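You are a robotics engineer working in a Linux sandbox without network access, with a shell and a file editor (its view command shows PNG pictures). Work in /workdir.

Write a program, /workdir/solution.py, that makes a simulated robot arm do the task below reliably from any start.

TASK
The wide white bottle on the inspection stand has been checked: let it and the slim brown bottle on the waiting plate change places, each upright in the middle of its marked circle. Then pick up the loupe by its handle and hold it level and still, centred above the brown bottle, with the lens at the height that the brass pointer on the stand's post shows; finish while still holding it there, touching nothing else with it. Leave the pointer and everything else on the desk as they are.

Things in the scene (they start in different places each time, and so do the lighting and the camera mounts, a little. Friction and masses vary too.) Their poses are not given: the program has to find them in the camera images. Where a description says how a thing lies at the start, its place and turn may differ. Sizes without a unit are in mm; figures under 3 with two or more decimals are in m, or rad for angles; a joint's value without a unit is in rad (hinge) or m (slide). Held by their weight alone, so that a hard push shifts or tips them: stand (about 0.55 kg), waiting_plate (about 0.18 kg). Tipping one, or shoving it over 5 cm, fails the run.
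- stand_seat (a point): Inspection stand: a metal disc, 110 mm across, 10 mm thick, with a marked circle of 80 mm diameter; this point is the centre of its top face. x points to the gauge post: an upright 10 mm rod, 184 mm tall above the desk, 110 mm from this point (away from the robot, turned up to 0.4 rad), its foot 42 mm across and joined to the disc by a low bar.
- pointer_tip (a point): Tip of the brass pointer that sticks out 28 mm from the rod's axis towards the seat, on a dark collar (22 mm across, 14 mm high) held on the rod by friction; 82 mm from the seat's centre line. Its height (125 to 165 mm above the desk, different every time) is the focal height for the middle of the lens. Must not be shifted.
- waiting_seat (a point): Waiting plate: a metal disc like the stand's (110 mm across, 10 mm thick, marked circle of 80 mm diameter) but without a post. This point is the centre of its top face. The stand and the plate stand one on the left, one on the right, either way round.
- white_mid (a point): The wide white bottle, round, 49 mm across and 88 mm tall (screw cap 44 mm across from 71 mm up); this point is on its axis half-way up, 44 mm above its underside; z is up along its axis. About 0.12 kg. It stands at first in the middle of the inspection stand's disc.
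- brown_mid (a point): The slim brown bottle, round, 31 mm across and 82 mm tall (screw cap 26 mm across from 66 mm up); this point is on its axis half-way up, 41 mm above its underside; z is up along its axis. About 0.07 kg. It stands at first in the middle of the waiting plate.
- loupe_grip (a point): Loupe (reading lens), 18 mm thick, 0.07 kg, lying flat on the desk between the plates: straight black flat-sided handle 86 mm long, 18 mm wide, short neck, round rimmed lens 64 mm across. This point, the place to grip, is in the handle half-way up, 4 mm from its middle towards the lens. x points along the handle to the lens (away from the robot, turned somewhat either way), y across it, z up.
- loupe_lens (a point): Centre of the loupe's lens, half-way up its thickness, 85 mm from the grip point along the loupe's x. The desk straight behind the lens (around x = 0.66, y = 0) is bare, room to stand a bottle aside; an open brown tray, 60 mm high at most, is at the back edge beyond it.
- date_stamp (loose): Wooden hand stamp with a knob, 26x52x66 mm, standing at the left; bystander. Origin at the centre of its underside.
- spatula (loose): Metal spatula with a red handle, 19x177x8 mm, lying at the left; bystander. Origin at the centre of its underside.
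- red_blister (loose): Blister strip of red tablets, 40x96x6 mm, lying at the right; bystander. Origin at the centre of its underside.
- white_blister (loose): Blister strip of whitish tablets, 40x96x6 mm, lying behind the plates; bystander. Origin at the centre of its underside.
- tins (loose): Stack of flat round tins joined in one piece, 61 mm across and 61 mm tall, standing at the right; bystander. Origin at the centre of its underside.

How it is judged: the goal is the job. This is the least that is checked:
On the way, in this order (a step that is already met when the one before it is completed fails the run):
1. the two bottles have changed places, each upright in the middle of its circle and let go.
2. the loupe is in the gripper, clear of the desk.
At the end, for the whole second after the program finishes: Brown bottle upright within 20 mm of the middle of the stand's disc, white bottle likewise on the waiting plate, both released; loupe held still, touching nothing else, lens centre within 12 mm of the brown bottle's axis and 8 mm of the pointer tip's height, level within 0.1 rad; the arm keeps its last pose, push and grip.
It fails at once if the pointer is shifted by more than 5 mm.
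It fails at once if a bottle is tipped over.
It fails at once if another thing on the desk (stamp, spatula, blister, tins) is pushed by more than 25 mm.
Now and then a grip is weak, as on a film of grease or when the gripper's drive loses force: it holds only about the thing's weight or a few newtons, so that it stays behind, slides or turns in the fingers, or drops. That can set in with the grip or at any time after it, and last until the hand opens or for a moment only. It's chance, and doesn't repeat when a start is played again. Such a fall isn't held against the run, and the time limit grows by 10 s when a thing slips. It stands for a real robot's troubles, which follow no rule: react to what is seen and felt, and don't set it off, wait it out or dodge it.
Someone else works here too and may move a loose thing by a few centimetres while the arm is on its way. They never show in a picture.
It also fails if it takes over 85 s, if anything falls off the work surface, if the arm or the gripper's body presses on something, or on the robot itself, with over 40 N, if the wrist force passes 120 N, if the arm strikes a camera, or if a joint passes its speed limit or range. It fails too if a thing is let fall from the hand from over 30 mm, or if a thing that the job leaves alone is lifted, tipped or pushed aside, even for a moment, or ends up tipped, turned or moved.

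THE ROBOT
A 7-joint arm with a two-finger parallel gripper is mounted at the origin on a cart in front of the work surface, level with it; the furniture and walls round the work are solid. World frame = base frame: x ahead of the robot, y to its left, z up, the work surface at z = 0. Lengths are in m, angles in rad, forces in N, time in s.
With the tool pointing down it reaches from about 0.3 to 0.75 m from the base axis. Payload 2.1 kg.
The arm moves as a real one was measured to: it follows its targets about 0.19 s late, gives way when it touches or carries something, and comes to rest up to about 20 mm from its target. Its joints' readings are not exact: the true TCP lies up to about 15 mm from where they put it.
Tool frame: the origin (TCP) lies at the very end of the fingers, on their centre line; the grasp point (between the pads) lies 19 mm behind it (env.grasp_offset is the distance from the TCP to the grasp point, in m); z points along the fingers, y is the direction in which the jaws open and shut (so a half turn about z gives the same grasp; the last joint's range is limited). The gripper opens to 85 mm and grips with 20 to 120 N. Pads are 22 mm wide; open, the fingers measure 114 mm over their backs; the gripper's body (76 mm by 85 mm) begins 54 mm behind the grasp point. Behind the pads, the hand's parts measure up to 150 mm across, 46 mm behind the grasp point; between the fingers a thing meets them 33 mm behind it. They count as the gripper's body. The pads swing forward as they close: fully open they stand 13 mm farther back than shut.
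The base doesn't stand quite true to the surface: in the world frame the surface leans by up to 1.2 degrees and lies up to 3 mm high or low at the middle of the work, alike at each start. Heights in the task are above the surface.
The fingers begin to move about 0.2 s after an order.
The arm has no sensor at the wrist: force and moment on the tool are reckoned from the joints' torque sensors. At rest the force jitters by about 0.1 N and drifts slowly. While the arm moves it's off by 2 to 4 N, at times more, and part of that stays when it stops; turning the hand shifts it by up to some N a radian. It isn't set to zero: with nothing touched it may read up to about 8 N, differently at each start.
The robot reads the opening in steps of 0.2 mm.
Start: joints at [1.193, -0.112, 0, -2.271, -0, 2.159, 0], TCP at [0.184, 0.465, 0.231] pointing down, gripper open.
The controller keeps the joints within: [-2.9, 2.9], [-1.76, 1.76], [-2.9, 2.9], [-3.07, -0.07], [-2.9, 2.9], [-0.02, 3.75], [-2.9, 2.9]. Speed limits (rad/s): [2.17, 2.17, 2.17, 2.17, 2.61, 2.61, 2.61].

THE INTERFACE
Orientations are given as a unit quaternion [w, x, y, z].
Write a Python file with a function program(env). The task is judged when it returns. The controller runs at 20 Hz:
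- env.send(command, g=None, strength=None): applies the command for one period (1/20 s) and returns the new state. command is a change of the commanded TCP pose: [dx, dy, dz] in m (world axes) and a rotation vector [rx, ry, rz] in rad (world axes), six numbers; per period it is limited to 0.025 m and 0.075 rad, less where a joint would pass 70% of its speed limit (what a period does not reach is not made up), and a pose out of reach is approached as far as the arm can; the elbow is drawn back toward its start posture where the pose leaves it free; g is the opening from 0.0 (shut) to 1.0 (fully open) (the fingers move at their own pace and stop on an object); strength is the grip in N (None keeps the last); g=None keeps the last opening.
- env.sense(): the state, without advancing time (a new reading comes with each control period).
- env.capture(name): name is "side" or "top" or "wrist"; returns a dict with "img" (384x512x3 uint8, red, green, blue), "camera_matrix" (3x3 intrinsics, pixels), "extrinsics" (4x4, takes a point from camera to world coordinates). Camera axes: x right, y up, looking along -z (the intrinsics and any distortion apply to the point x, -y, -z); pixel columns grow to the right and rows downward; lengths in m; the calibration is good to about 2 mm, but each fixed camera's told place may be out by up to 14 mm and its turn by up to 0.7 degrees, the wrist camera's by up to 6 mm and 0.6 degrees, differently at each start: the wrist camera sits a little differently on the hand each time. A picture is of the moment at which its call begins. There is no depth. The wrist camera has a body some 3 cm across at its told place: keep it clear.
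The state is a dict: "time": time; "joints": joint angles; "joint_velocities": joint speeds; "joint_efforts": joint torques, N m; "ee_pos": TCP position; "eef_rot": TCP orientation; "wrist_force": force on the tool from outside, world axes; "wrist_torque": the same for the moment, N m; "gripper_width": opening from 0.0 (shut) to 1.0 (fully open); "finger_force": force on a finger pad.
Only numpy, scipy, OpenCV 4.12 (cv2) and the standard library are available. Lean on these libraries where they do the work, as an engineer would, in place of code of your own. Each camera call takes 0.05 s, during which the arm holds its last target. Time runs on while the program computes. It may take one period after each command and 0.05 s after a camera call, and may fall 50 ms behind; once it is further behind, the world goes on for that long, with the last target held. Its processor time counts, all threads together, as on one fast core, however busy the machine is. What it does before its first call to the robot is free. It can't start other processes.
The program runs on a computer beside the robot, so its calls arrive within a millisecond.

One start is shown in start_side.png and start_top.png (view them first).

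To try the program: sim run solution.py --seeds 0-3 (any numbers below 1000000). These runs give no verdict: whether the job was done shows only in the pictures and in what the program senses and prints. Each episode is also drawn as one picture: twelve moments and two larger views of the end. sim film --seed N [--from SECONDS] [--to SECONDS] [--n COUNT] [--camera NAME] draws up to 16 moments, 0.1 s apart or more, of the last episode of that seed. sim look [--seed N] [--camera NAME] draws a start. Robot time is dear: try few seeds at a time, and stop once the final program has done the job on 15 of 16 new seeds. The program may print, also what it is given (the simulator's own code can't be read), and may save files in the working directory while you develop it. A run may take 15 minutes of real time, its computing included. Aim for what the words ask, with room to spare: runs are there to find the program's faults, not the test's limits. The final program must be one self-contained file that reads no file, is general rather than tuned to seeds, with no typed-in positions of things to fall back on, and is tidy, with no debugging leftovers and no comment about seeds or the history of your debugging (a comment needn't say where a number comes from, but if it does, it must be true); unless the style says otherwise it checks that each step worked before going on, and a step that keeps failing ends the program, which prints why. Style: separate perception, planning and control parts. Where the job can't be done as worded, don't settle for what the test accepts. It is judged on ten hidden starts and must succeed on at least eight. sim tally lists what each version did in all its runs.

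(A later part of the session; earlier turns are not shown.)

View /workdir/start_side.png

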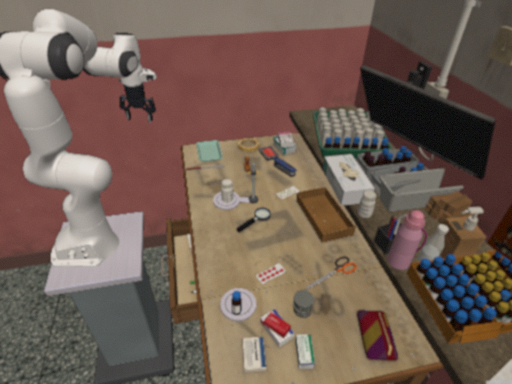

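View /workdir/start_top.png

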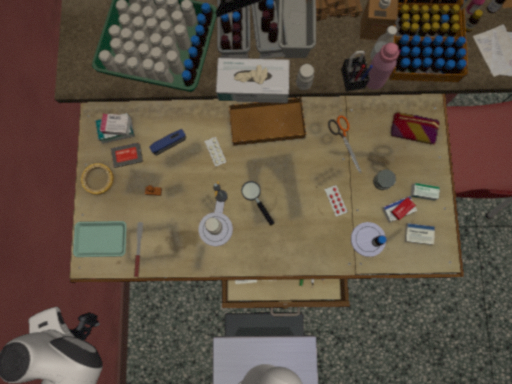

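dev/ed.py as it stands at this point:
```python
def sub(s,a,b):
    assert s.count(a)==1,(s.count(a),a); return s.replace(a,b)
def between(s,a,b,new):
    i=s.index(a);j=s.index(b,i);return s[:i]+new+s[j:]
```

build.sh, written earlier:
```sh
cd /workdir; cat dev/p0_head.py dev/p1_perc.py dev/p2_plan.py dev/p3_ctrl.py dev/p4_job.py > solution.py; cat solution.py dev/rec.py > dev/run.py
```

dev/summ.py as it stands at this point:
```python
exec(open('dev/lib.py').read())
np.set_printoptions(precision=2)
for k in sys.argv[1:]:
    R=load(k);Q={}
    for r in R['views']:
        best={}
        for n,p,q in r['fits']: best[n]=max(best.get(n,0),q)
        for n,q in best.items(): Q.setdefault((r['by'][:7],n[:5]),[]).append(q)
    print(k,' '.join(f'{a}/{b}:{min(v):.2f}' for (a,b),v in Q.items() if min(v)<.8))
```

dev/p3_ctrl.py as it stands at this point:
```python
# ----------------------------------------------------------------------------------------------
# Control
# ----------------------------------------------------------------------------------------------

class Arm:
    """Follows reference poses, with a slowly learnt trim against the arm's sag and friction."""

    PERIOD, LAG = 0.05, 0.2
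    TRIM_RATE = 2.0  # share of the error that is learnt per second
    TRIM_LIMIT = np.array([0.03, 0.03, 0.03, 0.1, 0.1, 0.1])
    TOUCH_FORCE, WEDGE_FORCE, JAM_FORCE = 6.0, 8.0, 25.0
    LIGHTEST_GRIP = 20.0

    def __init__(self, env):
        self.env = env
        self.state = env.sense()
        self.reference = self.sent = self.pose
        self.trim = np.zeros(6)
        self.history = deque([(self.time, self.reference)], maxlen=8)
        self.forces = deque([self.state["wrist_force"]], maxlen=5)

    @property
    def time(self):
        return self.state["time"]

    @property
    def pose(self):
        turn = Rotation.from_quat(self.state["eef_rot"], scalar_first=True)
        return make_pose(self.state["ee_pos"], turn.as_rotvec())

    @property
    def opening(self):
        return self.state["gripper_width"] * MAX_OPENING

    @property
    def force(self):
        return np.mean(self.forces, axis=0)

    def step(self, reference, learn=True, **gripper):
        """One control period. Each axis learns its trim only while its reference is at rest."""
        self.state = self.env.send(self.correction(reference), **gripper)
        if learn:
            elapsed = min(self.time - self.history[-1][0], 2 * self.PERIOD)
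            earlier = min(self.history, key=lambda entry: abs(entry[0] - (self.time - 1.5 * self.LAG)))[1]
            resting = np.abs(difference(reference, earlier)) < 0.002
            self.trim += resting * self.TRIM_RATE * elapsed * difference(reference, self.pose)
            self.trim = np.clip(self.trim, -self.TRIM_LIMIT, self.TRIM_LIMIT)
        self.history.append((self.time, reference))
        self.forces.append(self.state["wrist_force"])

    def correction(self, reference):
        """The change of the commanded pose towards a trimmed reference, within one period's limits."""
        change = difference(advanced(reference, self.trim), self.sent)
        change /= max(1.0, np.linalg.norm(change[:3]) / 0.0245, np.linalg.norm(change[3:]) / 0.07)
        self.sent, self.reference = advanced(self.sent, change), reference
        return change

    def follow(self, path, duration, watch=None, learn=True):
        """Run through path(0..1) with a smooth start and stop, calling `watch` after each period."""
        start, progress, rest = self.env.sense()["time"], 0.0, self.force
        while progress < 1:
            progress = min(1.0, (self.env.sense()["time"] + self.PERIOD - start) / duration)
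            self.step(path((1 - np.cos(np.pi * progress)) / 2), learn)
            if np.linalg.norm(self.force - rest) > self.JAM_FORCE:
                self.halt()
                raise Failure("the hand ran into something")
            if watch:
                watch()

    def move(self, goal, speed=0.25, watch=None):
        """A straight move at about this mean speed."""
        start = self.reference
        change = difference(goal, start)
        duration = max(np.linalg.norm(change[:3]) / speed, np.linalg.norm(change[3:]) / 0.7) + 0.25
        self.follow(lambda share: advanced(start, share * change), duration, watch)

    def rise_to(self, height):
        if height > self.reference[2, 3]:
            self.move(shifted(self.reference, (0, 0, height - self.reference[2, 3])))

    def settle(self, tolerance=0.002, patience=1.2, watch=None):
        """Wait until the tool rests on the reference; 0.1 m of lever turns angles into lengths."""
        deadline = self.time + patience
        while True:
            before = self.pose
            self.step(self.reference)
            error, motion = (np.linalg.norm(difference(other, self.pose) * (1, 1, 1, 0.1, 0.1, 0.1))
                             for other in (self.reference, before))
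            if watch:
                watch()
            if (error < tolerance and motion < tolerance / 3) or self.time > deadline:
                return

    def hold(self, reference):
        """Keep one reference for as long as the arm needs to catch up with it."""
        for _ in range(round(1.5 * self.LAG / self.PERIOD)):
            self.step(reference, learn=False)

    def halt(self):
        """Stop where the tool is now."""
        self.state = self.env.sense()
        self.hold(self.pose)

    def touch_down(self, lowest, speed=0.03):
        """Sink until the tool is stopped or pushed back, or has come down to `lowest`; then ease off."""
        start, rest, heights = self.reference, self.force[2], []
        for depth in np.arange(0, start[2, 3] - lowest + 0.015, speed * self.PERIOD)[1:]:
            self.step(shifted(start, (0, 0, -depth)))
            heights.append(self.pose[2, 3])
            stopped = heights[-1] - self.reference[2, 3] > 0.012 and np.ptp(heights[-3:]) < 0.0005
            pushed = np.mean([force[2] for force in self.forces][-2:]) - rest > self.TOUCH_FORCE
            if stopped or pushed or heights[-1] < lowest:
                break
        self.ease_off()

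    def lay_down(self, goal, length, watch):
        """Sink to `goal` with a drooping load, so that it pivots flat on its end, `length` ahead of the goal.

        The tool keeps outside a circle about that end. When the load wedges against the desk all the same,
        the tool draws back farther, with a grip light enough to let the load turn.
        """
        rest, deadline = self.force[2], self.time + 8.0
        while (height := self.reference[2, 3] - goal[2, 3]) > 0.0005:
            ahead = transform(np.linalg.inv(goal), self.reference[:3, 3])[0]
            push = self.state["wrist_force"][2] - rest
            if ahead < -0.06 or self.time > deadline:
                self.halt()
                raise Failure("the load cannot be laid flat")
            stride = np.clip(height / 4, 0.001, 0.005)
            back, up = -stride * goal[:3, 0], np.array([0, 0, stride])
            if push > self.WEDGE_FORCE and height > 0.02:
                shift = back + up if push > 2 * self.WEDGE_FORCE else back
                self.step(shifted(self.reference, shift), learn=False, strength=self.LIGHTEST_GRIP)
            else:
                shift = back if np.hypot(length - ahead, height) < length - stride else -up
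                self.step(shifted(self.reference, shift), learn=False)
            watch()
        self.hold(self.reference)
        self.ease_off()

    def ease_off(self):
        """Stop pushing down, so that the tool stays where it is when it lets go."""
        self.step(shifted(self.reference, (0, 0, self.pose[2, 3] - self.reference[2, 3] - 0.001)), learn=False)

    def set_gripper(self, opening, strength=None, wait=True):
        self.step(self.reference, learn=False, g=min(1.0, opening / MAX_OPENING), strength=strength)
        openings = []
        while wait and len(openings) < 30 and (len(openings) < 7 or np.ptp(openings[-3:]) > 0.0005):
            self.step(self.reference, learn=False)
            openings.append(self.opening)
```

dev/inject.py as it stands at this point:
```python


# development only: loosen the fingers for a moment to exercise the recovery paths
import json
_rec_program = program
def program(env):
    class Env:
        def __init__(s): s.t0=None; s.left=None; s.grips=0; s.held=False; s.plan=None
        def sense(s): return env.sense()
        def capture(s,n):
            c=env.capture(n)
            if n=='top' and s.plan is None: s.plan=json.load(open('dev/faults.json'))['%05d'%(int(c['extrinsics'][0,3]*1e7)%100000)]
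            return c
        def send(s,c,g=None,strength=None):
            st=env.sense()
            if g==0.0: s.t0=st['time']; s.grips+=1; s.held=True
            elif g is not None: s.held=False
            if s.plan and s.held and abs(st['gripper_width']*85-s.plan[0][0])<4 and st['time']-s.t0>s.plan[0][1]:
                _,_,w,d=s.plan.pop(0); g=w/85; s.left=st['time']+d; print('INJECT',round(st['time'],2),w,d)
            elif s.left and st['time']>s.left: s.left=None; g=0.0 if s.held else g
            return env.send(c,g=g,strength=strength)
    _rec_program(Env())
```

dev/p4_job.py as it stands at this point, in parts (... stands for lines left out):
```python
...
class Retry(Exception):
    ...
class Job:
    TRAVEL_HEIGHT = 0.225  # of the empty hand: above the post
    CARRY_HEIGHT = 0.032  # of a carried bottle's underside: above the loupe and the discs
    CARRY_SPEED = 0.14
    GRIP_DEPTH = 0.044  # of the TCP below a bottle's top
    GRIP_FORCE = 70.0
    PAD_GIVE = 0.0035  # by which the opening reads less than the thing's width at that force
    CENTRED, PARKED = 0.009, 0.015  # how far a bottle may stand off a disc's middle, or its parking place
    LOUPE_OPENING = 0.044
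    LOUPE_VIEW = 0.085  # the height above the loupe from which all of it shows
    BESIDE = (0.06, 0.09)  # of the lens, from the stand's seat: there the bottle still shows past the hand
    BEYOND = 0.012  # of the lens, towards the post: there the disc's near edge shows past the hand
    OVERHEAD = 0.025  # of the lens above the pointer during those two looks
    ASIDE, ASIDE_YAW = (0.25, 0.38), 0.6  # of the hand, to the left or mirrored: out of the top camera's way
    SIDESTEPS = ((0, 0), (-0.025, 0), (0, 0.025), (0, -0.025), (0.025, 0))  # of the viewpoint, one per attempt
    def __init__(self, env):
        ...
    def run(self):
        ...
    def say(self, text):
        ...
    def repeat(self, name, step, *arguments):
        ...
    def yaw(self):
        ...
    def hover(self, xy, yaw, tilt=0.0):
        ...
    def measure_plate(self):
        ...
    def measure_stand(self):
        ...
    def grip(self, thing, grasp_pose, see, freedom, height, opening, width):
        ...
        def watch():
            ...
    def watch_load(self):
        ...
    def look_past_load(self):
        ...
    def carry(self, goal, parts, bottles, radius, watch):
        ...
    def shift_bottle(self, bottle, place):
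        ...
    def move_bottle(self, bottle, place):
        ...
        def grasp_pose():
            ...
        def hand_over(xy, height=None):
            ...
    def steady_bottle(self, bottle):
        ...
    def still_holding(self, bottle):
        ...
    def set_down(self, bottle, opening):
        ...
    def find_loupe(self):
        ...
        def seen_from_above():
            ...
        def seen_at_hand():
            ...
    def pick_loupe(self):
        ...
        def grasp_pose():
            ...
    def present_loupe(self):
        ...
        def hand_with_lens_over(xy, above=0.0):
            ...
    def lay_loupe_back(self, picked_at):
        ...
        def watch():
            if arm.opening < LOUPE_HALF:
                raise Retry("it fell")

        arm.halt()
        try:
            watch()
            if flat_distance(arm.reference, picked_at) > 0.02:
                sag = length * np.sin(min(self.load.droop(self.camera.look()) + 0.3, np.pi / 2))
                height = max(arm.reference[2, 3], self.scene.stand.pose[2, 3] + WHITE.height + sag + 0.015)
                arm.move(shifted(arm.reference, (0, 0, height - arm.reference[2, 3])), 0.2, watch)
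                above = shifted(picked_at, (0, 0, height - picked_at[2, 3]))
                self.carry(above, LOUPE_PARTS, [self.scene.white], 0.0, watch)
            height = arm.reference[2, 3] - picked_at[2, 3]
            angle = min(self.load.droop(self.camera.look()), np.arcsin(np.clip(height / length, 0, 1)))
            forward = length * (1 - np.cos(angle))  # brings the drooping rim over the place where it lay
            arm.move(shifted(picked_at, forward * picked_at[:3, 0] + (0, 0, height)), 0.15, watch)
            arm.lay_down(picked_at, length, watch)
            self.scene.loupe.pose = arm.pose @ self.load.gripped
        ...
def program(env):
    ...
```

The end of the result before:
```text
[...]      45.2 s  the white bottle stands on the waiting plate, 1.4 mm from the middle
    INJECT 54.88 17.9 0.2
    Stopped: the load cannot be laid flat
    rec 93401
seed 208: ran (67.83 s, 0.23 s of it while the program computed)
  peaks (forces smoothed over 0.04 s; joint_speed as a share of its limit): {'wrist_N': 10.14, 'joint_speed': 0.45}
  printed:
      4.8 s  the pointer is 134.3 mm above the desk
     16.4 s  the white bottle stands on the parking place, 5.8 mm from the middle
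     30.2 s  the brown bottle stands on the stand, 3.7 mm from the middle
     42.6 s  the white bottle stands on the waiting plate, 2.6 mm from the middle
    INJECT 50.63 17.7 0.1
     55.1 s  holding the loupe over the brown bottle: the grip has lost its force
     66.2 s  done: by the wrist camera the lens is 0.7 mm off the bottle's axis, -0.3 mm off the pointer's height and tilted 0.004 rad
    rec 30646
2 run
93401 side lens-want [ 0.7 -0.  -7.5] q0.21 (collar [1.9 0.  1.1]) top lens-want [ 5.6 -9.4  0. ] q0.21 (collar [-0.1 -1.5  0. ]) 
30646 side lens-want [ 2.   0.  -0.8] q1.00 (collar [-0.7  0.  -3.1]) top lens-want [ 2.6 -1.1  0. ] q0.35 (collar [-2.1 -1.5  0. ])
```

```bash
cd /workdir && python3 - <<'E'
exec(open('dev/lib.py').read())
R=load(93401); listing(R,55.2,70,skip=('watch',)); steps(R,58,66,3)
R=load(30646); listing(R,51,59,skip=('watch',)); steps(R,51,55.2,3)
E
sim film --seed 205 --from 58.5 --to 63 --n 8 --camera wrist
```

```text
55.52 lay_loupe_back [529.5 262.2 165. ] handle [536.8 260.7 171. ] 0.45
57.88 lay_loupe_back [523.6  67.7 243.5] handle [523.2  67.7 249.2] 0.42
58.02 [524.3  64.6 243.1] [-9.8 -3.  -0.1  2.   1.9 -0.4] [-6.6 -1.4  3.9] [-1.9  0.3 -1.5] 15.8 68.3
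58.17 [525.9  64.6 243.7] [-24.9  -0.2  -0.    3.2  -3.5   0.8] [-6.6 -1.2  4. ] [ 0.8 -1.6 -3. ] 15.8 68.4
58.33 [532.7  62.8 246.1] [-41.9   2.1   1.7   5.  -11.1   1.9] [-6.6 -1.2  3.7] [-1.3 -1.5 -2.1] 15.8 68.4
58.48 [552.7  59.1 249.6] [-48.    2.8   4.4   6.9 -25.1   1.7] [-6.6 -1.2  2.6] [-2.3  0.1 -1.8] 15.8 68.4
58.62 [580.2  54.4 249.8] [-43.4   2.    4.    6.5 -35.6   0.2] [-6.6 -1.2  1.3] [-1.3 -1.5 -3.5] 15.8 68.3
58.77 [605.2  49.8 246.9] [-33.6  -0.1   0.6   3.3 -27.6  -1.2] [-6.6 -1.2  0.7] [-0.1 -3.3 -1.8] 15.8 68.3
58.92 [624.4  46.4 243.5] [-18.6  -2.7  -2.9  -0.4 -15.1  -2.1] [-6.6 -1.2  1.2] [-2.3 -1.  -1.8] 15.8 68.3
59.08 [635.1  44.9 240.4] [-7.9 -4.2  9.  -3.1 -6.7 -2.4] [-6.6 -1.2  1.2] [ 1.5 -2.1 -3.2] 15.8 68.4
59.23 [636.   44.8 231.9] [-7.1 -4.4 15.5 -4.7  4.8 -2.1] [-6.6 -1.2  1.2] [-0.7 -3.2 -2.7] 15.8 68.3
59.38 [634.7  45.1 220.2] [-8.4 -4.  18.8 -6.2 20.6 -1.2] [-6.6 -1.2  1.2] [ 1.5 -0.8 -1. ] 15.8 68.3
59.52 [636.2  45.4 206.1] [-6.8 -3.8 19.7 -6.7 23.7 -0.9] [-6.6 -1.2  1.2] [ 1.4 -2.9 -1. ] 15.8 68.4
59.67 [636.9  45.3 190.1] [-6.2 -3.9 18.7 -7.  24.7 -0.6] [-6.6 -1.2  1.2] [ 0.5 -0.8 -3.4] 15.8 68.4
59.83 [636.8  45.2 174.6] [-6.2 -3.9 18.2 -7.2 25.2 -0.3] [-6.6 -1.2  1.2] [ 0.8 -4.4 -1. ] 15.8 68.4
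59.98 [636.7  45.2 159.7] [-6.4 -4.  18.3 -7.1 25.2 -0.1] [-6.6 -1.2  1.2] [ 1.9 -0.8 -1.4] 15.8 68.4
60.12 [639.   45.2 148.5] [-4.1 -4.  22.1 -6.5 17.   0.2] [-6.6 -1.2  1.2] [-2.3 -2.9  8.4] 15.8 69.7
60.27 [640.1  44.6 148.2] [11.8 -7.  22.3 -5.3 12.2 -0.1] [-6.6 -1.2  1.2] [-0.9 -3.1 11.9] 15.8 70.3
60.42 [637.3  45.4 148.5] [23.8 -8.8 23.  -3.6  5.8  1. ] [-6.6 -1.2  1.2] [-0.8 -3.2 14.3] 15.8 70.3
60.58 [628.9  46.8 149.2] [30.2 -9.8 19.1 -0.5 -3.5  3.4] [-6.6 -1.2  1.2] [ 3.1 -3.   8.7] 15.8 69.6
60.73 [617.2  50.7 149.2] [33.3 -8.5 19.5  3.6 -9.8  9.7] [-6.6 -1.2  1.2] [ 1.6 -3.4 10.5] 15.8 69.6
60.88 [603.   54.5 149. ] [ 33.9  -7.1  19.8   7.1 -10.8  16.7] [-6.6 -1.2  1.2] [ 3.7 -2.5  6.8] 15.8 69.2
61.02 [588.   57.3 148.7] [ 33.7  -6.9  20.    9.7 -10.1  22.5] [-6.6 -1.2  1.2] [ 3.4 -1.2 12.3] 15.8 70.0
61.17 [573.3  59.6 148.6] [ 33.7  -7.   20.2  11.8 -10.1  26.1] [-6.6 -1.2  1.2] [ 3.1 -1.9 10.2] 15.8 69.5
61.33 [558.6  62.  148.4] [ 33.8  -7.1  20.5  13.5 -10.2  26.2] [-6.6 -1.2  1.2] [ 4.  -1.6  8.2] 15.8 69.6
61.48 [543.8  64.8 148.2] [ 33.8  -6.8  20.7  14.7 -10.2  25.9] [-6.6 -1.2  1.2] [ 3.2 -3.8 11.9] 15.8 69.8
61.62 [529.2  67.7 148. ] [ 34.   -6.5  20.9  15.7 -10.5  25.6] [-6.6 -1.2  1.2] [ 3.3 -1.2 11.3] 15.8 69.7
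61.77 [514.6  70.5 147.8] [ 34.2  -6.2  21.2  16.5 -11.   25.4] [-6.6 -1.2  1.2] [3.7 0.1 9.1] 15.8 69.6
61.92 [500.1  73.2 147.7] [ 34.4  -6.   21.5  16.9 -11.4  25.2] [-6.6 -1.2  1.2] [ 4.4 -3.4 10.9] 15.8 69.7
62.08 [487.6  75.  148. ] [-12.4   1.8   0.3  -0.1   0.8   1.9] [-6.6 -1.2  1.2] [-1.6 -1.  -0.4] 15.8 68.5
62.23 [489.6  72.7 148. ] [-10.4  -0.5   0.3   1.3   0.2   2.3] [-6.6 -1.2  1.2] [ 0.7 -1.1  0.1] 15.8 68.5
51.28 lay_loupe_back [425.5 -10.7 163.6] handle [438.6  -2.3 169.1] 1.00
52.08 lay_loupe_back [422.  -35.  161.9] handle [434.5 -25.8 167.4] 1.00
56.03 seen_at_hand [425.7 -44.   95.2] loupe_ [421.1 -37.1  14.1] 1.00
58.68 pick_loupe [422.9 -35.7   8.3] handle [421.8 -36.4  14.1] 1.00 neck_o [421.9 -36.3  14.1] 1.00
58.78 watch_load [422.8 -35.6   8.2] neck_o [421.8 -36.3  14. ] 1.00
58.88 watch_load [422.8 -35.6   8.2] neck_o [421.8 -36.3  14. ] 1.00
58.98 watch_load [422.8 -35.6   8.2] neck_o [421.8 -36.3  14. ] 1.00
51.13 [426.   -4.9 163.7] [  2.7  12.1   2.1  -5.1  -0.1 -18.9] [-3.  -2.8  5.9] [-3.7  0.6 -0.8] 16.0 69.9
51.33 [425.3 -15.  163.6] [  2.    1.9   2.1  -3.6   1.6 -25.6] [-3.4 -3.2  5.5] [-3.7  0.6 -0.9] 16.0 69.9
51.48 [425.3 -16.3 163.6] [  1.9   0.7   2.1  -3.4   1.7 -25.2] [-4.  -3.4  4.9] [-4.2  0.1 -0.3] 16.0 69.9
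51.63 [425.3 -16.4 163.6] [  2.3   3.2   2.1  -4.3   1.2 -24.8] [-4.6 -3.6  4.3] [-4.  -0.6 -0.9] 16.0 69.9
51.78 [424.9 -18.6 163.4] [  3.7  11.7   1.8  -6.9  -0.1 -38.8] [-5.2 -3.6  3.7] [-4.1  0.6  0.4] 16.0 69.9
51.93 [423.2 -27.2 162.4] [  3.7  13.3   0.9  -5.8   0.3 -39.4] [-5.2 -3.6  3.3] [-4.9  0.8 -1.5] 16.0 70.0
52.13 [421.  -41.3 161.6] [  1.8   1.    0.   -1.2   1.6 -16.8] [-5.6 -3.6  3.2] [-4.5  0.8  0.4] 16.0 70.0
52.28 [420.6 -43.8 161.5] [  1.4  -1.4  -0.1  -0.7   1.9 -12.2] [-6.  -3.3  3.3] [-3.4  1.7 -0.7] 16.0 70.0
52.43 [420.3 -43.8 161.2] [  1.   -1.4   4.6  -0.8   2.6 -11. ] [-6.2 -3.   3.3] [-4.5  1.4 -0.1] 16.0 70.0
52.58 [418.  -43.5 159.2] [-1.2 -1.2 17.6 -0.4  7.3 -8.8] [-6.2 -3.   3.3] [-3.  -0.5  0.4] 16.0 70.0
52.73 [413.3 -43.  150.6] [-6.  -0.7 24.1  0.3 16.8 -8. ] [-6.2 -3.   3.3] [-2.1 -0.2  2.6] 16.0 70.0
52.88 [411.7 -43.  136.4] [-7.6 -0.6 24.8 -0.2 17.4 -7.7] [-6.2 -3.   3.3] [-3.9 -0.1  1. ] 16.0 70.0
53.03 [411.2 -43.1 120.3] [-8.  -0.7 23.7 -0.9 18.6 -7.6] [-6.2 -3.   3.3] [-4.8 -0.  -1.5] 16.0 70.0
53.18 [411.3 -43.3 104.7] [-7.9 -1.  23.1 -1.7 19.4 -7.4] [-6.2 -3.   3.3] [-3.3 -1.2  0.5] 16.0 70.0
53.33 [411.5 -43.5  89.7] [-7.8 -1.2 23.2 -2.6 19.6 -7.2] [-6.2 -3.   3.3] [-3.   0.4  0.5] 16.0 70.0
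53.48 [411.5 -43.8  75. ] [-7.8 -1.4 23.5 -3.5 19.3 -7.1] [-6.2 -3.   3.3] [-3.3  0.1  0.1] 16.0 70.0
53.63 [411.5 -44.1  60.3] [-7.8 -1.7 23.8 -4.5 18.9 -6.8] [-6.2 -3.   3.3] [-3.5 -0.1 -0.4] 16.0 70.0
53.78 [411.4 -44.4  45.5] [-7.9 -2.  23.6 -5.5 18.9 -6.6] [-6.2 -3.   3.3] [-3.8  0.5  1.1] 16.0 70.0
53.93 [410.6 -44.5  30.7] [-8.7 -2.2 16.9 -6.5 19.3 -6.2] [-6.2 -3.   3.3] [-4.7  0.1  1. ] 16.0 70.0
54.08 [408.6 -44.5  18.8] [-10.7  -2.2   8.6  -6.9  22.8  -5.9] [-6.2 -3.   3.3] [-3.2 -0.9  1. ] 16.0 70.0
54.23 [407.2 -44.5  12.7] [-12.   -2.2   4.5  -7.   25.2  -5.9] [-6.2 -3.   3.3] [-2.4  0.2  0.7] 16.0 70.0
54.38 [407.4 -44.6  11.1] [-11.9  -2.2   2.9  -7.3  23.9  -5.6] [-6.2 -3.   3.3] [-3.1  0.6  0.3] 16.0 70.1
54.53 [407.7 -44.6  11.3] [-11.5  -2.3   1.   -7.4  23.   -5.6] [-6.2 -3.   3.3] [-4.8  0.8 -0. ] 16.0 70.1
54.68 [408.  -44.6  11.4] [-11.3  -2.3   1.2  -7.4  22.6  -5.5] [-6.2 -3.   3.3] [-4.7  0.2 -0.1] 16.0 70.1
54.83 [408.4 -44.6  11.5] [-10.9  -2.3   1.3  -7.5  22.   -5.5] [-6.2 -3.   3.3] [-4.2  0.2  1.4] 29.2 0.0
54.98 [408.8 -44.7  11.7] [-10.5  -2.3   1.5  -7.5  21.4  -5.5] [-6.2 -3.   3.3] [-3.9 -0.3  0.4] 43.9 0.0
55.13 [408.8 -44.7  11.8] [-10.4  -2.3   0.   -7.5  21.2  -5.5] [-5.2 -2.8  3.3] [-3.7 -0.5  0.5] 44.1 0.0
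picture: /workdir/pics/part_4_205.png
```

```bash
cd /workdir && python3 - <<'E'
import sys; sys.path.insert(0,'dev')
from ed import *
s=open('dev/p3_ctrl.py').read()
s=sub(s,"learn=False, strength=self.LIGHTEST_GRIP)","learn=False, g=0.0, strength=self.LIGHTEST_GRIP)")
open('dev/p3_ctrl.py','w').write(s)
s=open('dev/inject.py').read()
s=sub(s,"if g==0.0: s.t0","if g==0.0 and not s.held: s.t0")
s=sub(s,"elif g is not None: s.held=False","elif g: s.held=False")
open('dev/inject.py','w').write(s)
E
cat > dev/short.py <<'E'


def _short(self):
    scene = self.scene
    rough = scene.stand.pose, scene.plate.pose
    self.repeat("plate", self.measure_plate); self.repeat("stand", self.measure_stand)
    self.planner = Planner(self.overview, scene, rough)
    scene.white.pose, scene.brown.pose = scene.brown.pose, scene.white.pose
    try: self.present_loupe()
    except Retry as e: self.say(e)
    self.find_loupe(); self.say('found')
Job.run = _short
E
echo 'cat dev/run_inj.py dev/short.py > dev/run_short.py' >> dev/build.sh; sh dev/build.sh
echo '{"93401":[[16,2.6,17.9,0.2]]}' > dev/faults.json
sim run dev/run_short.py --seeds 205 | grep -v drawn; python3 - <<'E'
exec(open('dev/lib.py').read())
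R=load(93401); listing(R,12,70,skip=('watch','watch_load')); steps(R,17,26,3)
E
```

```text
seed 205: ran (9.62 s, 0.17 s of it while the program computed)
  peaks (forces smoothed over 0.04 s; joint_speed as a share of its limit): {'wrist_N': 2.18, 'joint_speed': 0.54}; upsets: ['loupe was moved 21 mm at 7.2 s']
  printed:
      5.0 s  the pointer is 135.1 mm above the desk
      7.9 s  it is no longer where it was
      8.0 s  found
    rec 93401
1 run
```

```bash
cd /workdir && python3 - <<'E'
s=open('dev/short.py').read()
s=s.replace("""    try: self.present_loupe()
    except Retry as e: self.say(e)
""","""    for _ in range(3):
        try: self.present_loupe()
        except Retry as e:
            self.say(e)
            if self.load: break
""")
open('dev/short.py','w').write(s)
E
sh dev/build.sh; sim run dev/run_short.py --seeds 205 | grep -v drawn; python3 - <<'E'
exec(open('dev/lib.py').read())
R=load(93401); listing(R,12,70,skip=('watch','watch_load')); steps(R,18,28,3)
E
```

```text
seed 205: ran (21.75 s)
  peaks (forces smoothed over 0.04 s; joint_speed as a share of its limit): {'wrist_N': 11.97, 'joint_speed': 0.54}; upsets: ['loupe was moved 21 mm at 7.1 s']
  printed:
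      5.0 s  the pointer is 135.1 mm above the desk
      7.8 s  it is no longer where it was
    INJECT 13.65 17.9 0.2
    Stopped: the load cannot be laid flat
    rec 93401
1 run
14.30 lay_loupe_back [530.3 133.7 167.7] handle [524.6 135.8 173.7] 0.65
15.70 lay_loupe_back [531.5  76.6 242.3] handle [525.6  77.9 248.3] 0.65
18.05 [635.4  44.6 135. ] [ -3.2  -5.5  14.4 -10.3  32.    0.7] [-8.1 -1.9  1.7] [ 1.8  0.8 -2. ] 16.6 68.2
18.20 [636.7  45.  130.7] [12.8 -7.6  5.6 -9.1 25.5  0.9] [-8.1 -1.9  1.7] [ 0.9 -3.9  4.4] 16.6 69.1
18.35 [633.   46.3 130.7] [19.  -8.  10.8 -7.3 18.   2.9] [-8.1 -1.9  1.7] [ 2.7 -1.3  4.6] 16.6 68.8
18.50 [626.7  48.4 130.7] [22.6 -7.6 16.1 -4.6  8.6  6.2] [-8.1 -1.9  1.7] [ 3.  -3.7  8.3] 16.6 68.9
18.65 [618.6  50.4 130.7] [29.3 -8.1 16.5 -2.   1.3  9.8] [-8.1 -1.9  1.7] [ 3.5 -4.2  8.5] 16.6 69.0
18.80 [605.9  53.  130.5] [31.3 -8.  16.8  0.5  0.5 14.9] [-8.1 -1.9  1.7] [ 3.7 -1.7  9.9] 16.6 69.0
18.95 [591.   55.5 130.2] [31.3 -8.  17.   2.8  1.3 20.4] [-8.1 -1.9  1.7] [ 4.2 -2.8  7.7] 16.6 69.1
19.10 [576.   57.6 130. ] [31.  -8.3 17.2  4.5  1.8 25.7] [-8.1 -1.9  1.7] [ 2.9 -2.3  9.1] 16.6 69.1
19.25 [561.2  59.8 129.8] [31.  -8.6 17.4  5.6  1.8 28.2] [-8.1 -1.9  1.7] [ 3.2 -0.8  8.6] 16.6 69.1
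19.40 [546.5  62.5 129.6] [31.1 -8.5 17.7  6.4  1.6 28.6] [-8.1 -1.9  1.7] [ 0.2 -3.4  9.2] 16.6 69.1
19.55 [531.9  65.3 129.5] [31.2 -8.1 18.   7.1  1.2 28.5] [-8.1 -1.9  1.7] [ 2.3 -2.8  7.9] 16.6 69.1
19.70 [517.2  68.  129.3] [31.4 -7.9 18.2  7.5  0.9 28.5] [-8.1 -1.9  1.7] [ 4.  -4.4  7.3] 16.6 69.1
19.85 [502.6  70.7 129.1] [31.6 -7.8 18.5  7.8  0.5 28.4] [-8.1 -1.9  1.7] [ 4.1 -1.8  9.9] 16.6 69.1
20.00 [488.2  73.2 129.1] [-9.5  1.6  0.1 -0.1  0.1  0.9] [-8.1 -1.9  1.7] [ 0.4 -1.2  4.7] 16.6 68.9
20.15 [486.2  71.7 129.4] [-11.6   0.2   0.4  -0.4   1.7   2.9] [-8.1 -1.9  1.7] [ 0.7 -1.7 -3.5] 16.6 68.3
```

```bash
cd /workdir && python3 - <<'E'
import sys; sys.path.insert(0,'dev')
from ed import *
s=open('dev/p3_ctrl.py').read()
s=sub(s,"6.0, 8.0, 25.0\n    LIGHTEST_GRIP = 20.0\n","6.0, 14.0, 25.0\n")
s=between(s,"    def lay_down(","    def ease_off(",'''    def lay_down(self, goal, length, droop, watch):
        """Sink to `goal` with a drooping load, so that it pivots flat on its end, `length` ahead of the goal.

        The tool follows a circle about that end, and draws back farther while the load wedges against the desk.
        It starts tipped forward if the load hangs steeply, since a firm grip lets that turn only at a slant.
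        """
        height = self.reference[2, 3] - goal[2, 3]
        droop = min(droop, np.arcsin(np.clip(height / length, 0, 1)))
        ahead, tilt = length * (1 - np.cos(droop)), max(0.0, droop - 0.75)

        def pose():
            place = shifted(goal, ahead * goal[:3, 0] + (0, 0, height))
            return place @ make_pose((0, 0, 0), (0, tilt * min(1.0, height / length), 0))

        self.move(pose(), 0.15, watch)
        rest, deadline = self.force[2], self.time + 8.0
        while height > 0.0005:
            if ahead < -0.06 or self.time > deadline:
                self.halt()
                raise Failure("the load cannot be laid flat")
            stride = np.clip(height / 4, 0.001, 0.005)
            wedged = self.state["wrist_force"][2] - rest > self.WEDGE_FORCE
            if wedged or np.hypot(length - ahead, height) < length - stride:
                ahead -= stride
            else:
                height -= stride
            self.step(pose(), learn=False)
            watch()
        self.hold(self.reference)
        self.ease_off()

''')
open('dev/p3_ctrl.py','w').write(s)
s=open('dev/p4_job.py').read()
s=between(s,"            height = arm.reference[2, 3] - picked_at[2, 3]\n            angle","            self.scene.loupe.pose = arm.pose","            arm.lay_down(picked_at, length, self.load.droop(self.camera.look()), watch)\n")
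open('dev/p4_job.py','w').write(s)
E
sh dev/build.sh; sim run dev/run_short.py --seeds 205 | grep -v drawn; python3 - <<'E'
exec(open('dev/lib.py').read())
R=load(93401); listing(R,12,70,skip=('watch','watch_load')); steps(R,15.5,24,4)
E
sim film --seed 205 --from 15 --to 23 --n 12 --camera wrist
```

```text
seed 205: ran (24.4 s)
  peaks (forces smoothed over 0.04 s; joint_speed as a share of its limit): {'wrist_N': 12.37, 'joint_speed': 0.7}; upsets: ['loupe was moved 21 mm at 7.1 s']
  printed:
      5.0 s  the pointer is 135.1 mm above the desk
      7.8 s  it is no longer where it was
    INJECT 13.65 17.9 0.2
     21.9 s  the grip has lost its force
     22.8 s  found
    rec 93401
1 run
14.30 lay_loupe_back [530.3 133.7 167.7] handle [524.6 135.8 173.7] 0.65
15.70 lay_loupe_back [531.5  76.6 242.3] handle [525.6  77.9 248.3] 0.65
22.85 seen_at_hand [530.   68.7 163.7] loupe_ [536.1  70.   16.9] 1.00
15.60 [531.1  82.3 242.8] [ 2.8 13.   0.5 -4.  -1.1  1.3] [-7.2 -1.9  3.5] [-0.9 -2.5 -3.4] 16.6 68.2
15.85 [531.5  66.9 240.9] [ 0.2 -1.3 -1.5 -1.3 25.2  1.1] [-8.3 -1.9  4. ] [ 0.1 -1.2 -3.3] 16.6 68.2
16.05 [532.9  66.8 241.1] [-11.8   0.8  -1.7  14.  107.3   3. ] [-8.3 -1.8  4.8] [-1.1 -1.3 -2.6] 16.6 68.2
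16.25 [549.9  64.1 242.7] [-15.9   1.7  -0.7  22.7 157.7  20.9] [-8.3 -1.8  5.2] [ 0.  -1.2 -1.7] 16.6 68.2
16.45 [572.8  60.  244. ] [-18.    1.8  -0.2  19.6 178.2  19.8] [-8.3 -1.8  5.3] [ 1.2 -1.7 -3.4] 16.6 68.2
16.65 [595.4  54.6 246.3] [-19.5   0.5   1.4   8.8 168.    7.6] [-8.3 -1.8  5.1] [-0.4 -2.7 -1.6] 16.6 68.3
16.85 [608.4  49.4 248.9] [-25.   -1.6   3.4   0.9 152.4  -3.7] [-8.3 -1.8  3.9] [-0.5 -3.3 -1.7] 16.6 68.2
17.05 [613.   46.9 245.8] [-29.7  -2.5   0.   -0.9 134.1  -6.3] [-8.3 -1.8  3.2] [ 0.2 -1.  -4.7] 16.6 68.2
17.25 [618.1  44.8 243.6] [-25.4  -4.5   7.9  -4.5  95.5  -9.7] [-8.3 -1.5  3.4] [-0.4 -1.2 -3.2] 16.6 68.2
17.45 [620.2  46.  235.5] [-23.3  -3.3  19.7 -12.2  81.5  -6.4] [-8.3 -1.5  3.4] [-0.9 -0.4 -2.9] 16.6 68.2
17.65 [619.1  46.9 215.7] [-24.5  -2.4  19.9 -11.9  80.9  -5.9] [-8.3 -1.5  3.4] [ 0.3 -2.7 -2. ] 16.6 68.2
17.85 [618.9  46.6 194.8] [-24.6  -2.7  19.   -8.2  82.6  -3.6] [-8.3 -1.5  3.4] [ 0.9 -2.7 -1.9] 16.6 68.2
18.05 [618.7  45.7 174.8] [-24.9  -3.6  19.   -2.6  85.7  -0. ] [-8.3 -1.5  3.4] [ 1.1  0.7 -2.6] 16.6 68.2
18.25 [617.9  47.7 154.9] [-25.7  -1.6  19.1   3.8  90.6   6.6] [-8.3 -1.5  3.4] [ 0.4 -2.6 -3.6] 16.6 68.2
18.45 [617.8  49.6 135.3] [-15.9  -1.4   9.9   2.7  63.4   3.5] [-8.3 -1.5  3.4] [ 0.5 -2.4 -2.7] 16.6 68.2
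18.65 [616.1  50.7 123.7] [-2.8 -2.7  3.6  2.9 53.9 -4.8] [-8.3 -1.5  3.4] [ 1.2 -3.6 -1.6] 16.6 68.2
18.85 [607.4  54.6 117.1] [ 3.3 -1.3  2.5 -1.1 35.5  0.3] [-8.3 -1.5  3.4] [ 0.5 -4.2 -2.3] 16.6 68.2
19.05 [597.4  56.9 116.7] [ 8.1 -1.6  7.5 -4.8 13.3 -3.1] [-8.3 -1.5  3.4] [-0.2 -1.8  0.7] 16.6 68.2
19.25 [585.8  58.9 117.3] [  6.3  -1.2  18.4 -14.  -33.4  -9.1] [-8.3 -1.5  3.4] [ 1.5 -0.3  2.1] 16.6 68.1
19.45 [577.5  61.6 118.5] [ 12.8  -1.   25.1 -20.5 -41.8  -6.5] [-8.3 -1.5  3.4] [ 0.2 -1.9  3.5] 16.6 68.2
19.65 [570.2  63.3 119.7] [ 15.4  -1.   36.5 -28.4 -81.9  -7.7] [-8.3 -1.5  3.4] [ 3.6 -0.2  7.3] 16.6 68.2
19.85 [565.3  64.5 120.4] [  20.3   -1.4   47.6  -33.3 -112.9   -9.4] [-8.3 -1.5  3.4] [ 3.7 -1.8  9.6] 16.6 68.2
20.05 [554.1  66.1 114.2] [  14.1   -0.6   56.5  -41.4 -178.3   -5.5] [-8.3 -1.5  3.4] [ 0.  -1.7  8.4] 16.5 68.0
20.25 [545.4  69.2 105.7] [  10.3    1.6   63.1  -37.3 -216.    -5.5] [-8.3 -1.5  3.4] [ 3.8 -3.   8.1] 16.5 68.1
20.45 [538.5  69.5  96.2] [   8.4    1.    68.8  -38.7 -252.    -5.1] [-8.3 -1.5  3.4] [ 0.1 -1.3  7.9] 16.3 68.1
20.65 [527.8  69.3  79.3] [  -2.4    0.8   63.3  -41.2 -238.1   -4.6] [-8.3 -1.5  3.4] [ 1.1 -1.3  5.2] 16.3 68.3
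20.85 [523.1  69.5  65.1] [  -5.8    0.8   52.5  -34.  -197.2   -3.5] [-8.3 -1.5  3.4] [ 1.7 -1.1  4.8] 16.3 68.3
21.05 [522.2  67.9  57.6] [  -6.6   -0.8   47.   -29.5 -179.4   -5.7] [-8.3 -1.5  3.4] [ 2.  -2.5  5.2] 16.3 68.5
21.25 [522.5  68.5  55.3] [  -6.4   -0.2   44.7  -25.4 -167.4   -8. ] [-8.3 -1.5  3.4] [-0.  -2.9  4.4] 16.3 68.6
21.45 [523.   69.1  60.7] [  -5.9    0.4    6.4  -16.6 -148.8  -13.3] [-8.3 -1.5  3.4] [ 1.4 -2.1 -4.6] 16.3 68.3
21.65 [521.5  68.6  79. ] [  -7.4   -0.1   24.7  -24.3 -130.7   -9.2] [-8.3 -1.5  3.4] [ 1.5 -1.9 -2.8] 36.9 0.0
21.85 [521.2  71.2  82.9] [  -7.7    2.6   28.6  -25.9 -131.6   -8.6] [-8.3 -1.5  3.4] [-0.3 -1.7 -4.2] 44.1 0.0
22.05 [519.5  70.6  81.8] [  -9.4    1.9    5.6  -24.7 -124.    -9.4] [-5.  -2.4  0.7] [ 1.9 -2.5 -4.4] 44.1 0.0
22.25 [517.1  67.5  95.2] [-11.8  -1.1 -23.3 -18.5 -69.   -7.4] [-0.1 -2.5  0.7] [-0.8 -3.6 -4.8] 44.1 0.0
22.45 [526.8  65.4 138.6] [ -2.1  -3.2   2.5 -17.1 -43.4  -5.2] [ 2.3 -1.3  0.7] [ 1.3 -2.  -1. ] 44.1 0.0
22.65 [530.5  67.3 163.1] [  1.6  -1.3  27.  -14.9 -53.3  -2.7] [ 1.8 -0.5  0.7] [ 0.9 -2.3 -1.6] 44.1 0.0
picture: /workdir/pics/part_5_205.png
```

```bash
cd /workdir && python3 - <<'E'
import sys; sys.path.insert(0,'dev')
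from ed import *
s=open('dev/p3_ctrl.py').read()
s=sub(s,"6.0, 14.0, 25.0\n","6.0, 22.0, 25.0\n")
s=between(s,"    def lay_down(","    def ease_off(",'''    def lay_down(self, goal, length, droop, watch):
        """Sink to `goal` with a drooping load, so that it pivots flat on its end, `length` ahead of the goal.

        The tool follows a circle about that end, and draws back farther while the load wedges against the desk.
        A firm grip lets the load turn only at a slant and under some push, so the tool starts tipped forward
        if the load hangs steeply, and the reference sinks on until the tool itself has come down.
        """
        height = self.reference[2, 3] - goal[2, 3]
        droop = min(droop, np.arcsin(np.clip(height / length, 0, 1)))
        ahead, tilt = length * (1 - np.cos(droop)), np.clip(droop - 0.75, 0, 0.5)

        def pose():
            place = shifted(goal, ahead * goal[:3, 0] + (0, 0, height))
            return place @ make_pose((0, 0, 0), (0, tilt * np.clip(height / length, 0, 1), 0))

        self.move(pose(), 0.12, watch)
        rest = self.force[2]
        while height > 0.0005 or self.pose[2, 3] > goal[2, 3] + 0.009:
            if min(ahead, height) < -0.08:
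                self.halt()
                raise Failure("the load cannot be laid flat")
            stride = np.clip((self.pose[2, 3] - goal[2, 3]) / 10, 0.001, 0.005)
            wedged = self.state["wrist_force"][2] - rest > self.WEDGE_FORCE
            if wedged or np.hypot(length - ahead, height) < length - stride:
                ahead -= stride
            else:
                height -= stride
            self.step(pose(), learn=False)
            watch()
        height = 0.0
        self.hold(pose())

''')
open('dev/p3_ctrl.py','w').write(s)
E
sh dev/build.sh; echo '{"93401":[[16,2.6,17.9,0.2]],"30646":[[16,2.4,17.9,0.15]],"47520":[[16,2.8,18.1,0.2]]}' > dev/faults.json;  sim run dev/run_short.py --seeds 205,208,102 | grep -v drawn; python3 - <<'E'
exec(open('dev/lib.py').read())
for k in (93401,30646,47520):
    R=load(k); listing(R,10,70,skip=('watch','watch_load')); t=[r['t'] for r in R['views'] if r['by']=='lay_loupe_back'][-1]; steps(R,t+1.5,t+8,5)
E
```

```text
seed 205: ran (21.97 s, 0.12 s of it while the program computed)
  peaks (forces smoothed over 0.04 s; joint_speed as a share of its limit): {'wrist_N': 11.44, 'joint_speed': 0.54}; upsets: ['loupe was moved 21 mm at 7.2 s']
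  printed:
      5.0 s  the pointer is 135.1 mm above the desk
      7.9 s  it is no longer where it was
    INJECT 13.72 17.9 0.2
     19.4 s  the grip has lost its force
     20.4 s  found
    rec 93401
seed 208: ran (21.07 s, 0.17 s of it while the program computed)
  peaks (forces smoothed over 0.04 s; joint_speed as a share of its limit): {'wrist_N': 7.25, 'joint_speed': 0.68}
  printed:
      4.8 s  the pointer is 134.3 mm above the desk
    INJECT 12.68 17.9 0.15
     18.6 s  the grip has lost its force
     19.5 s  found
    rec 30646
seed 102: ran (20.04 s, 0.14 s of it while the program computed)
  peaks (forces smoothed over 0.04 s; joint_speed as a share of its limit): {'wrist_N': 5.98, 'joint_speed': 0.62}; upsets: ['loupe was moved 26 mm at 1.9 s']
  printed:
      5.2 s  the pointer is 132.8 mm above the desk
    INJECT 13.04 18.1 0.2
     14.6 s  the grip has lost its force
     18.4 s  found
    rec 47520
3 run
11.62 pick_loupe [529.6  69.3  10. ] handle [529.3  69.2  16.1] 0.98 neck_o [529.6  69.1  16.1] 1.00
14.38 lay_loupe_back [530.8 133.7 167.7] handle [535.2 132.1 174.1] 0.71
15.62 lay_loupe_back [532.5  76.6 207.3] handle [536.9  75.1 213.6] 0.71
20.43 seen_at_hand [530.3  68.5 104.9] loupe_ [540.7  62.2  16.5] 0.99
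17.18 [532.6  63.4 119.9] [ -9.8  -3.   25.4 -11.2  18.5   3.8] [-9.1 -2.7  7. ] [ 1.1 -2.2 -1.6] 15.8 71.5
17.43 [532.5  62.8  95.2] [-10.   -3.6  25.6 -12.4  18.    3.9] [-9.1 -2.7  7. ] [ 1.7  0.1 -2.5] 15.8 71.5
17.68 [540.2  63.6  85.7] [ 2.7 -3.6 36.3 -9.5 -9.1  4.4] [-9.1 -2.7  7. ] [-1.3 -1.1  8.3] 15.8 72.2
17.93 [537.2  64.8  71.9] [  4.6  -3.3  42.7  -8.1 -17.8   7.5] [-9.1 -2.7  7. ] [-0.1 -3.   6.7] 15.8 72.7
18.18 [531.5  65.2  47. ] [ -1.1  -2.8  41.8  -8.6 -15.4  10.3] [-9.1 -2.7  7. ] [-0.8 -3.2  5.3] 15.8 73.9
18.43 [529.2  64.8  23.4] [  0.3  -3.9  27.9  -9.9 -12.2  11.1] [-9.1 -2.7  7. ] [ 2.3 -2.1  2.3] 15.8 74.5
18.68 [528.3  64.3  14.6] [ -0.6  -4.3   4.5 -10.3 -11.6  10.8] [-9.1 -2.7  7. ] [-1.  -4.4  3. ] 15.8 74.8
18.93 [529.8  65.   17.1] [  0.9  -3.7   7.1  -9.2 -16.4  11.4] [-9.1 -2.7  7. ] [ 1.  -3.3  1.1] 15.8 74.3
19.18 [527.9  65.2  16.1] [ -1.   -3.4   6.1  -9.  -12.7  11.9] [-9.1 -2.7  7. ] [ 2.1 -2.9 -1.7] 36.4 0.0
19.43 [526.4  65.6  15.2] [ -2.5  -3.1   3.7  -9.  -10.1  12.7] [-8.9 -2.4  6.7] [ 0.5 -1.1 -2.5] 44.1 0.0
19.68 [525.   65.4  17.7] [ -3.9  -3.3 -36.2  -9.3  -3.5  12.3] [-7.4 -0.8  6.7] [ 1.9 -2.4 -4. ] 44.1 0.0
19.93 [528.8  66.3  59.5] [ -0.1  -2.4 -37.   -8.8   6.9  10.9] [-6.1  0.7  6.7] [ 1.4 -1.5 -1.9] 44.1 0.0
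20.18 [532.1  68.1 103.5] [ 3.2 -0.5  5.3 -1.9 -9.   7.2] [-7.3  1.3  6.7] [ 0.8 -1.5  0.2] 44.1 0.0
10.78 pick_loupe [420.6 -42.    7.8] handle [432.7 -32.6  14.3] 1.00 neck_o [432.7 -32.6  14.3] 0.00 tail_o [432.7 -32.6  14.3] 1.00
13.32 lay_loupe_back [423.4 -18.5 162.9] handle [439.6  -6.1 169.5] 0.43
19.52 seen_at_hand [426.7 -41.8  94.9] loupe_ [446.9 -24.5  14.5] 1.00
14.97 [512.1  36.4 148.2] [-4.2  3.7 10.3  4.8 14.9 -1.9] [-3.3 -2.4  1.4] [-3.7  1.2 -0.7] 16.0 69.8
15.22 [507.4  31.7 132.2] [ 6.9 11.2 -0.2  0.3 25.4 -6.5] [-3.3 -2.4  1.4] [-1.7  1.7 -0.8] 16.0 69.7
15.47 [497.   17.4 124.6] [ 12.4   9.2  -2.4   0.8  22.8 -11. ] [-3.3 -2.4  1.4] [-2.   0.1  0.1] 16.0 69.7
15.72 [482.3   4.3 117.6] [ 9.5  5.2  1.   8.3 10.4 -8.4] [-3.3 -2.4  1.4] [-1.2  3.7 -0.7] 16.0 69.7
15.97 [468.4  -6.3 109.4] [7.4 3.8 3.2 8.8 2.2 7.1] [-3.3 -2.4  1.4] [-2.6  0.1 -0.8] 16.0 69.7
16.23 [455.4 -15.7 100.2] [ 6.4  3.5  4.3 11.3  2.2 11.3] [-3.3 -2.4  1.4] [-1.5  0.2 -1.1] 16.0 69.7
16.48 [444.2 -21.8  92. ] [  3.1   3.5  11.4  22.4 -11.   11.9] [-3.3 -2.4  1.4] [-1.4  0.8  0.9] 16.0 69.5
16.73 [442.3 -26.4  90.4] [  9.1   5.   24.9  32.1 -39.4  12. ] [-3.3 -2.4  1.4] [-1.3  2.4  7.2] 16.0 69.5
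16.98 [436.5 -31.5  79.5] [ 11.2   6.   29.3  29.7 -45.3  10.1] [-3.3 -2.4  1.4] [-2.8  0.9  7.3] 16.0 70.2
17.23 [426.7 -38.2  59.6] [  5.4   2.4  29.5  26.1 -48.2   7.9] [-3.3 -2.4  1.4] [-2.6  1.4  7.3] 16.0 71.5
17.48 [420.8 -40.1  39.2] [ -0.5   0.5  30.6  28.2 -56.3   7.7] [-3.3 -2.4  1.4] [-3.9  0.   5.8] 16.0 72.2
17.73 [419.2 -42.2  19.6] [ -0.3  -0.2  20.4  -0.2 -14.8   6.5] [-3.3 -2.4  1.4] [-3.5 -2.1  5.4] 16.0 72.5
17.98 [418.9 -43.6  11.7] [-0.6 -1.6  3.8 -7.5 -4.9  9.1] [-3.3 -2.4  1.4] [-4.1 -1.4  6.2] 16.0 72.6
18.23 [419.5 -44.   12. ] [ -0.   -2.    4.  -10.4  -5.3  11.8] [-3.3 -2.4  1.4] [-5.3  0.2  5. ] 16.0 72.5
18.48 [418.3 -44.9  10.5] [ -1.2  -2.9   2.5 -11.7  -1.5   9.5] [-3.3 -2.4  1.4] [-3.8 -0.4  0. ] 43.3 0.0
18.73 [417.6 -45.2   9.7] [ -1.9  -3.2  -4.1 -11.7   0.5   9. ] [-3.  -1.7  1.4] [-2.7  1.4  0.4] 44.1 0.0
18.98 [417.4 -44.7  15.3] [ -2.1  -2.7 -47.4 -12.3   9.8   7.9] [-1.9 -0.2  1.4] [-4.9  0.2 -2.9] 44.1 0.0
19.23 [424.3 -42.3  61.6] [  4.8  -0.3 -31.8  -0.9  12.6   3.3] [-2.7  0.4  1.4] [-3.4  0.3  1.2] 44.1 0.0
19.48 [426.8 -41.8  94.9] [  7.3   0.2   1.6   7.2 -14.3   0.1] [-6.3  0.3  1.2] [-3.5  0.5  2.5] 44.1 0.0
10.74 pick_loupe [485.9 114.   10.5] handle [485.7 113.9  16. ] 1.00 neck_o [485.9 113.9  16. ] 1.00
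16.74 hover [252.4 379.4 235.4]
18.49 hover [530.8 147.2 231.7] loupe_ [510.5 152.7  17.6] 1.00
Traceback (most recent call last):
  File "<stdin>", line 3, in <module>
IndexError: list index out of range
```

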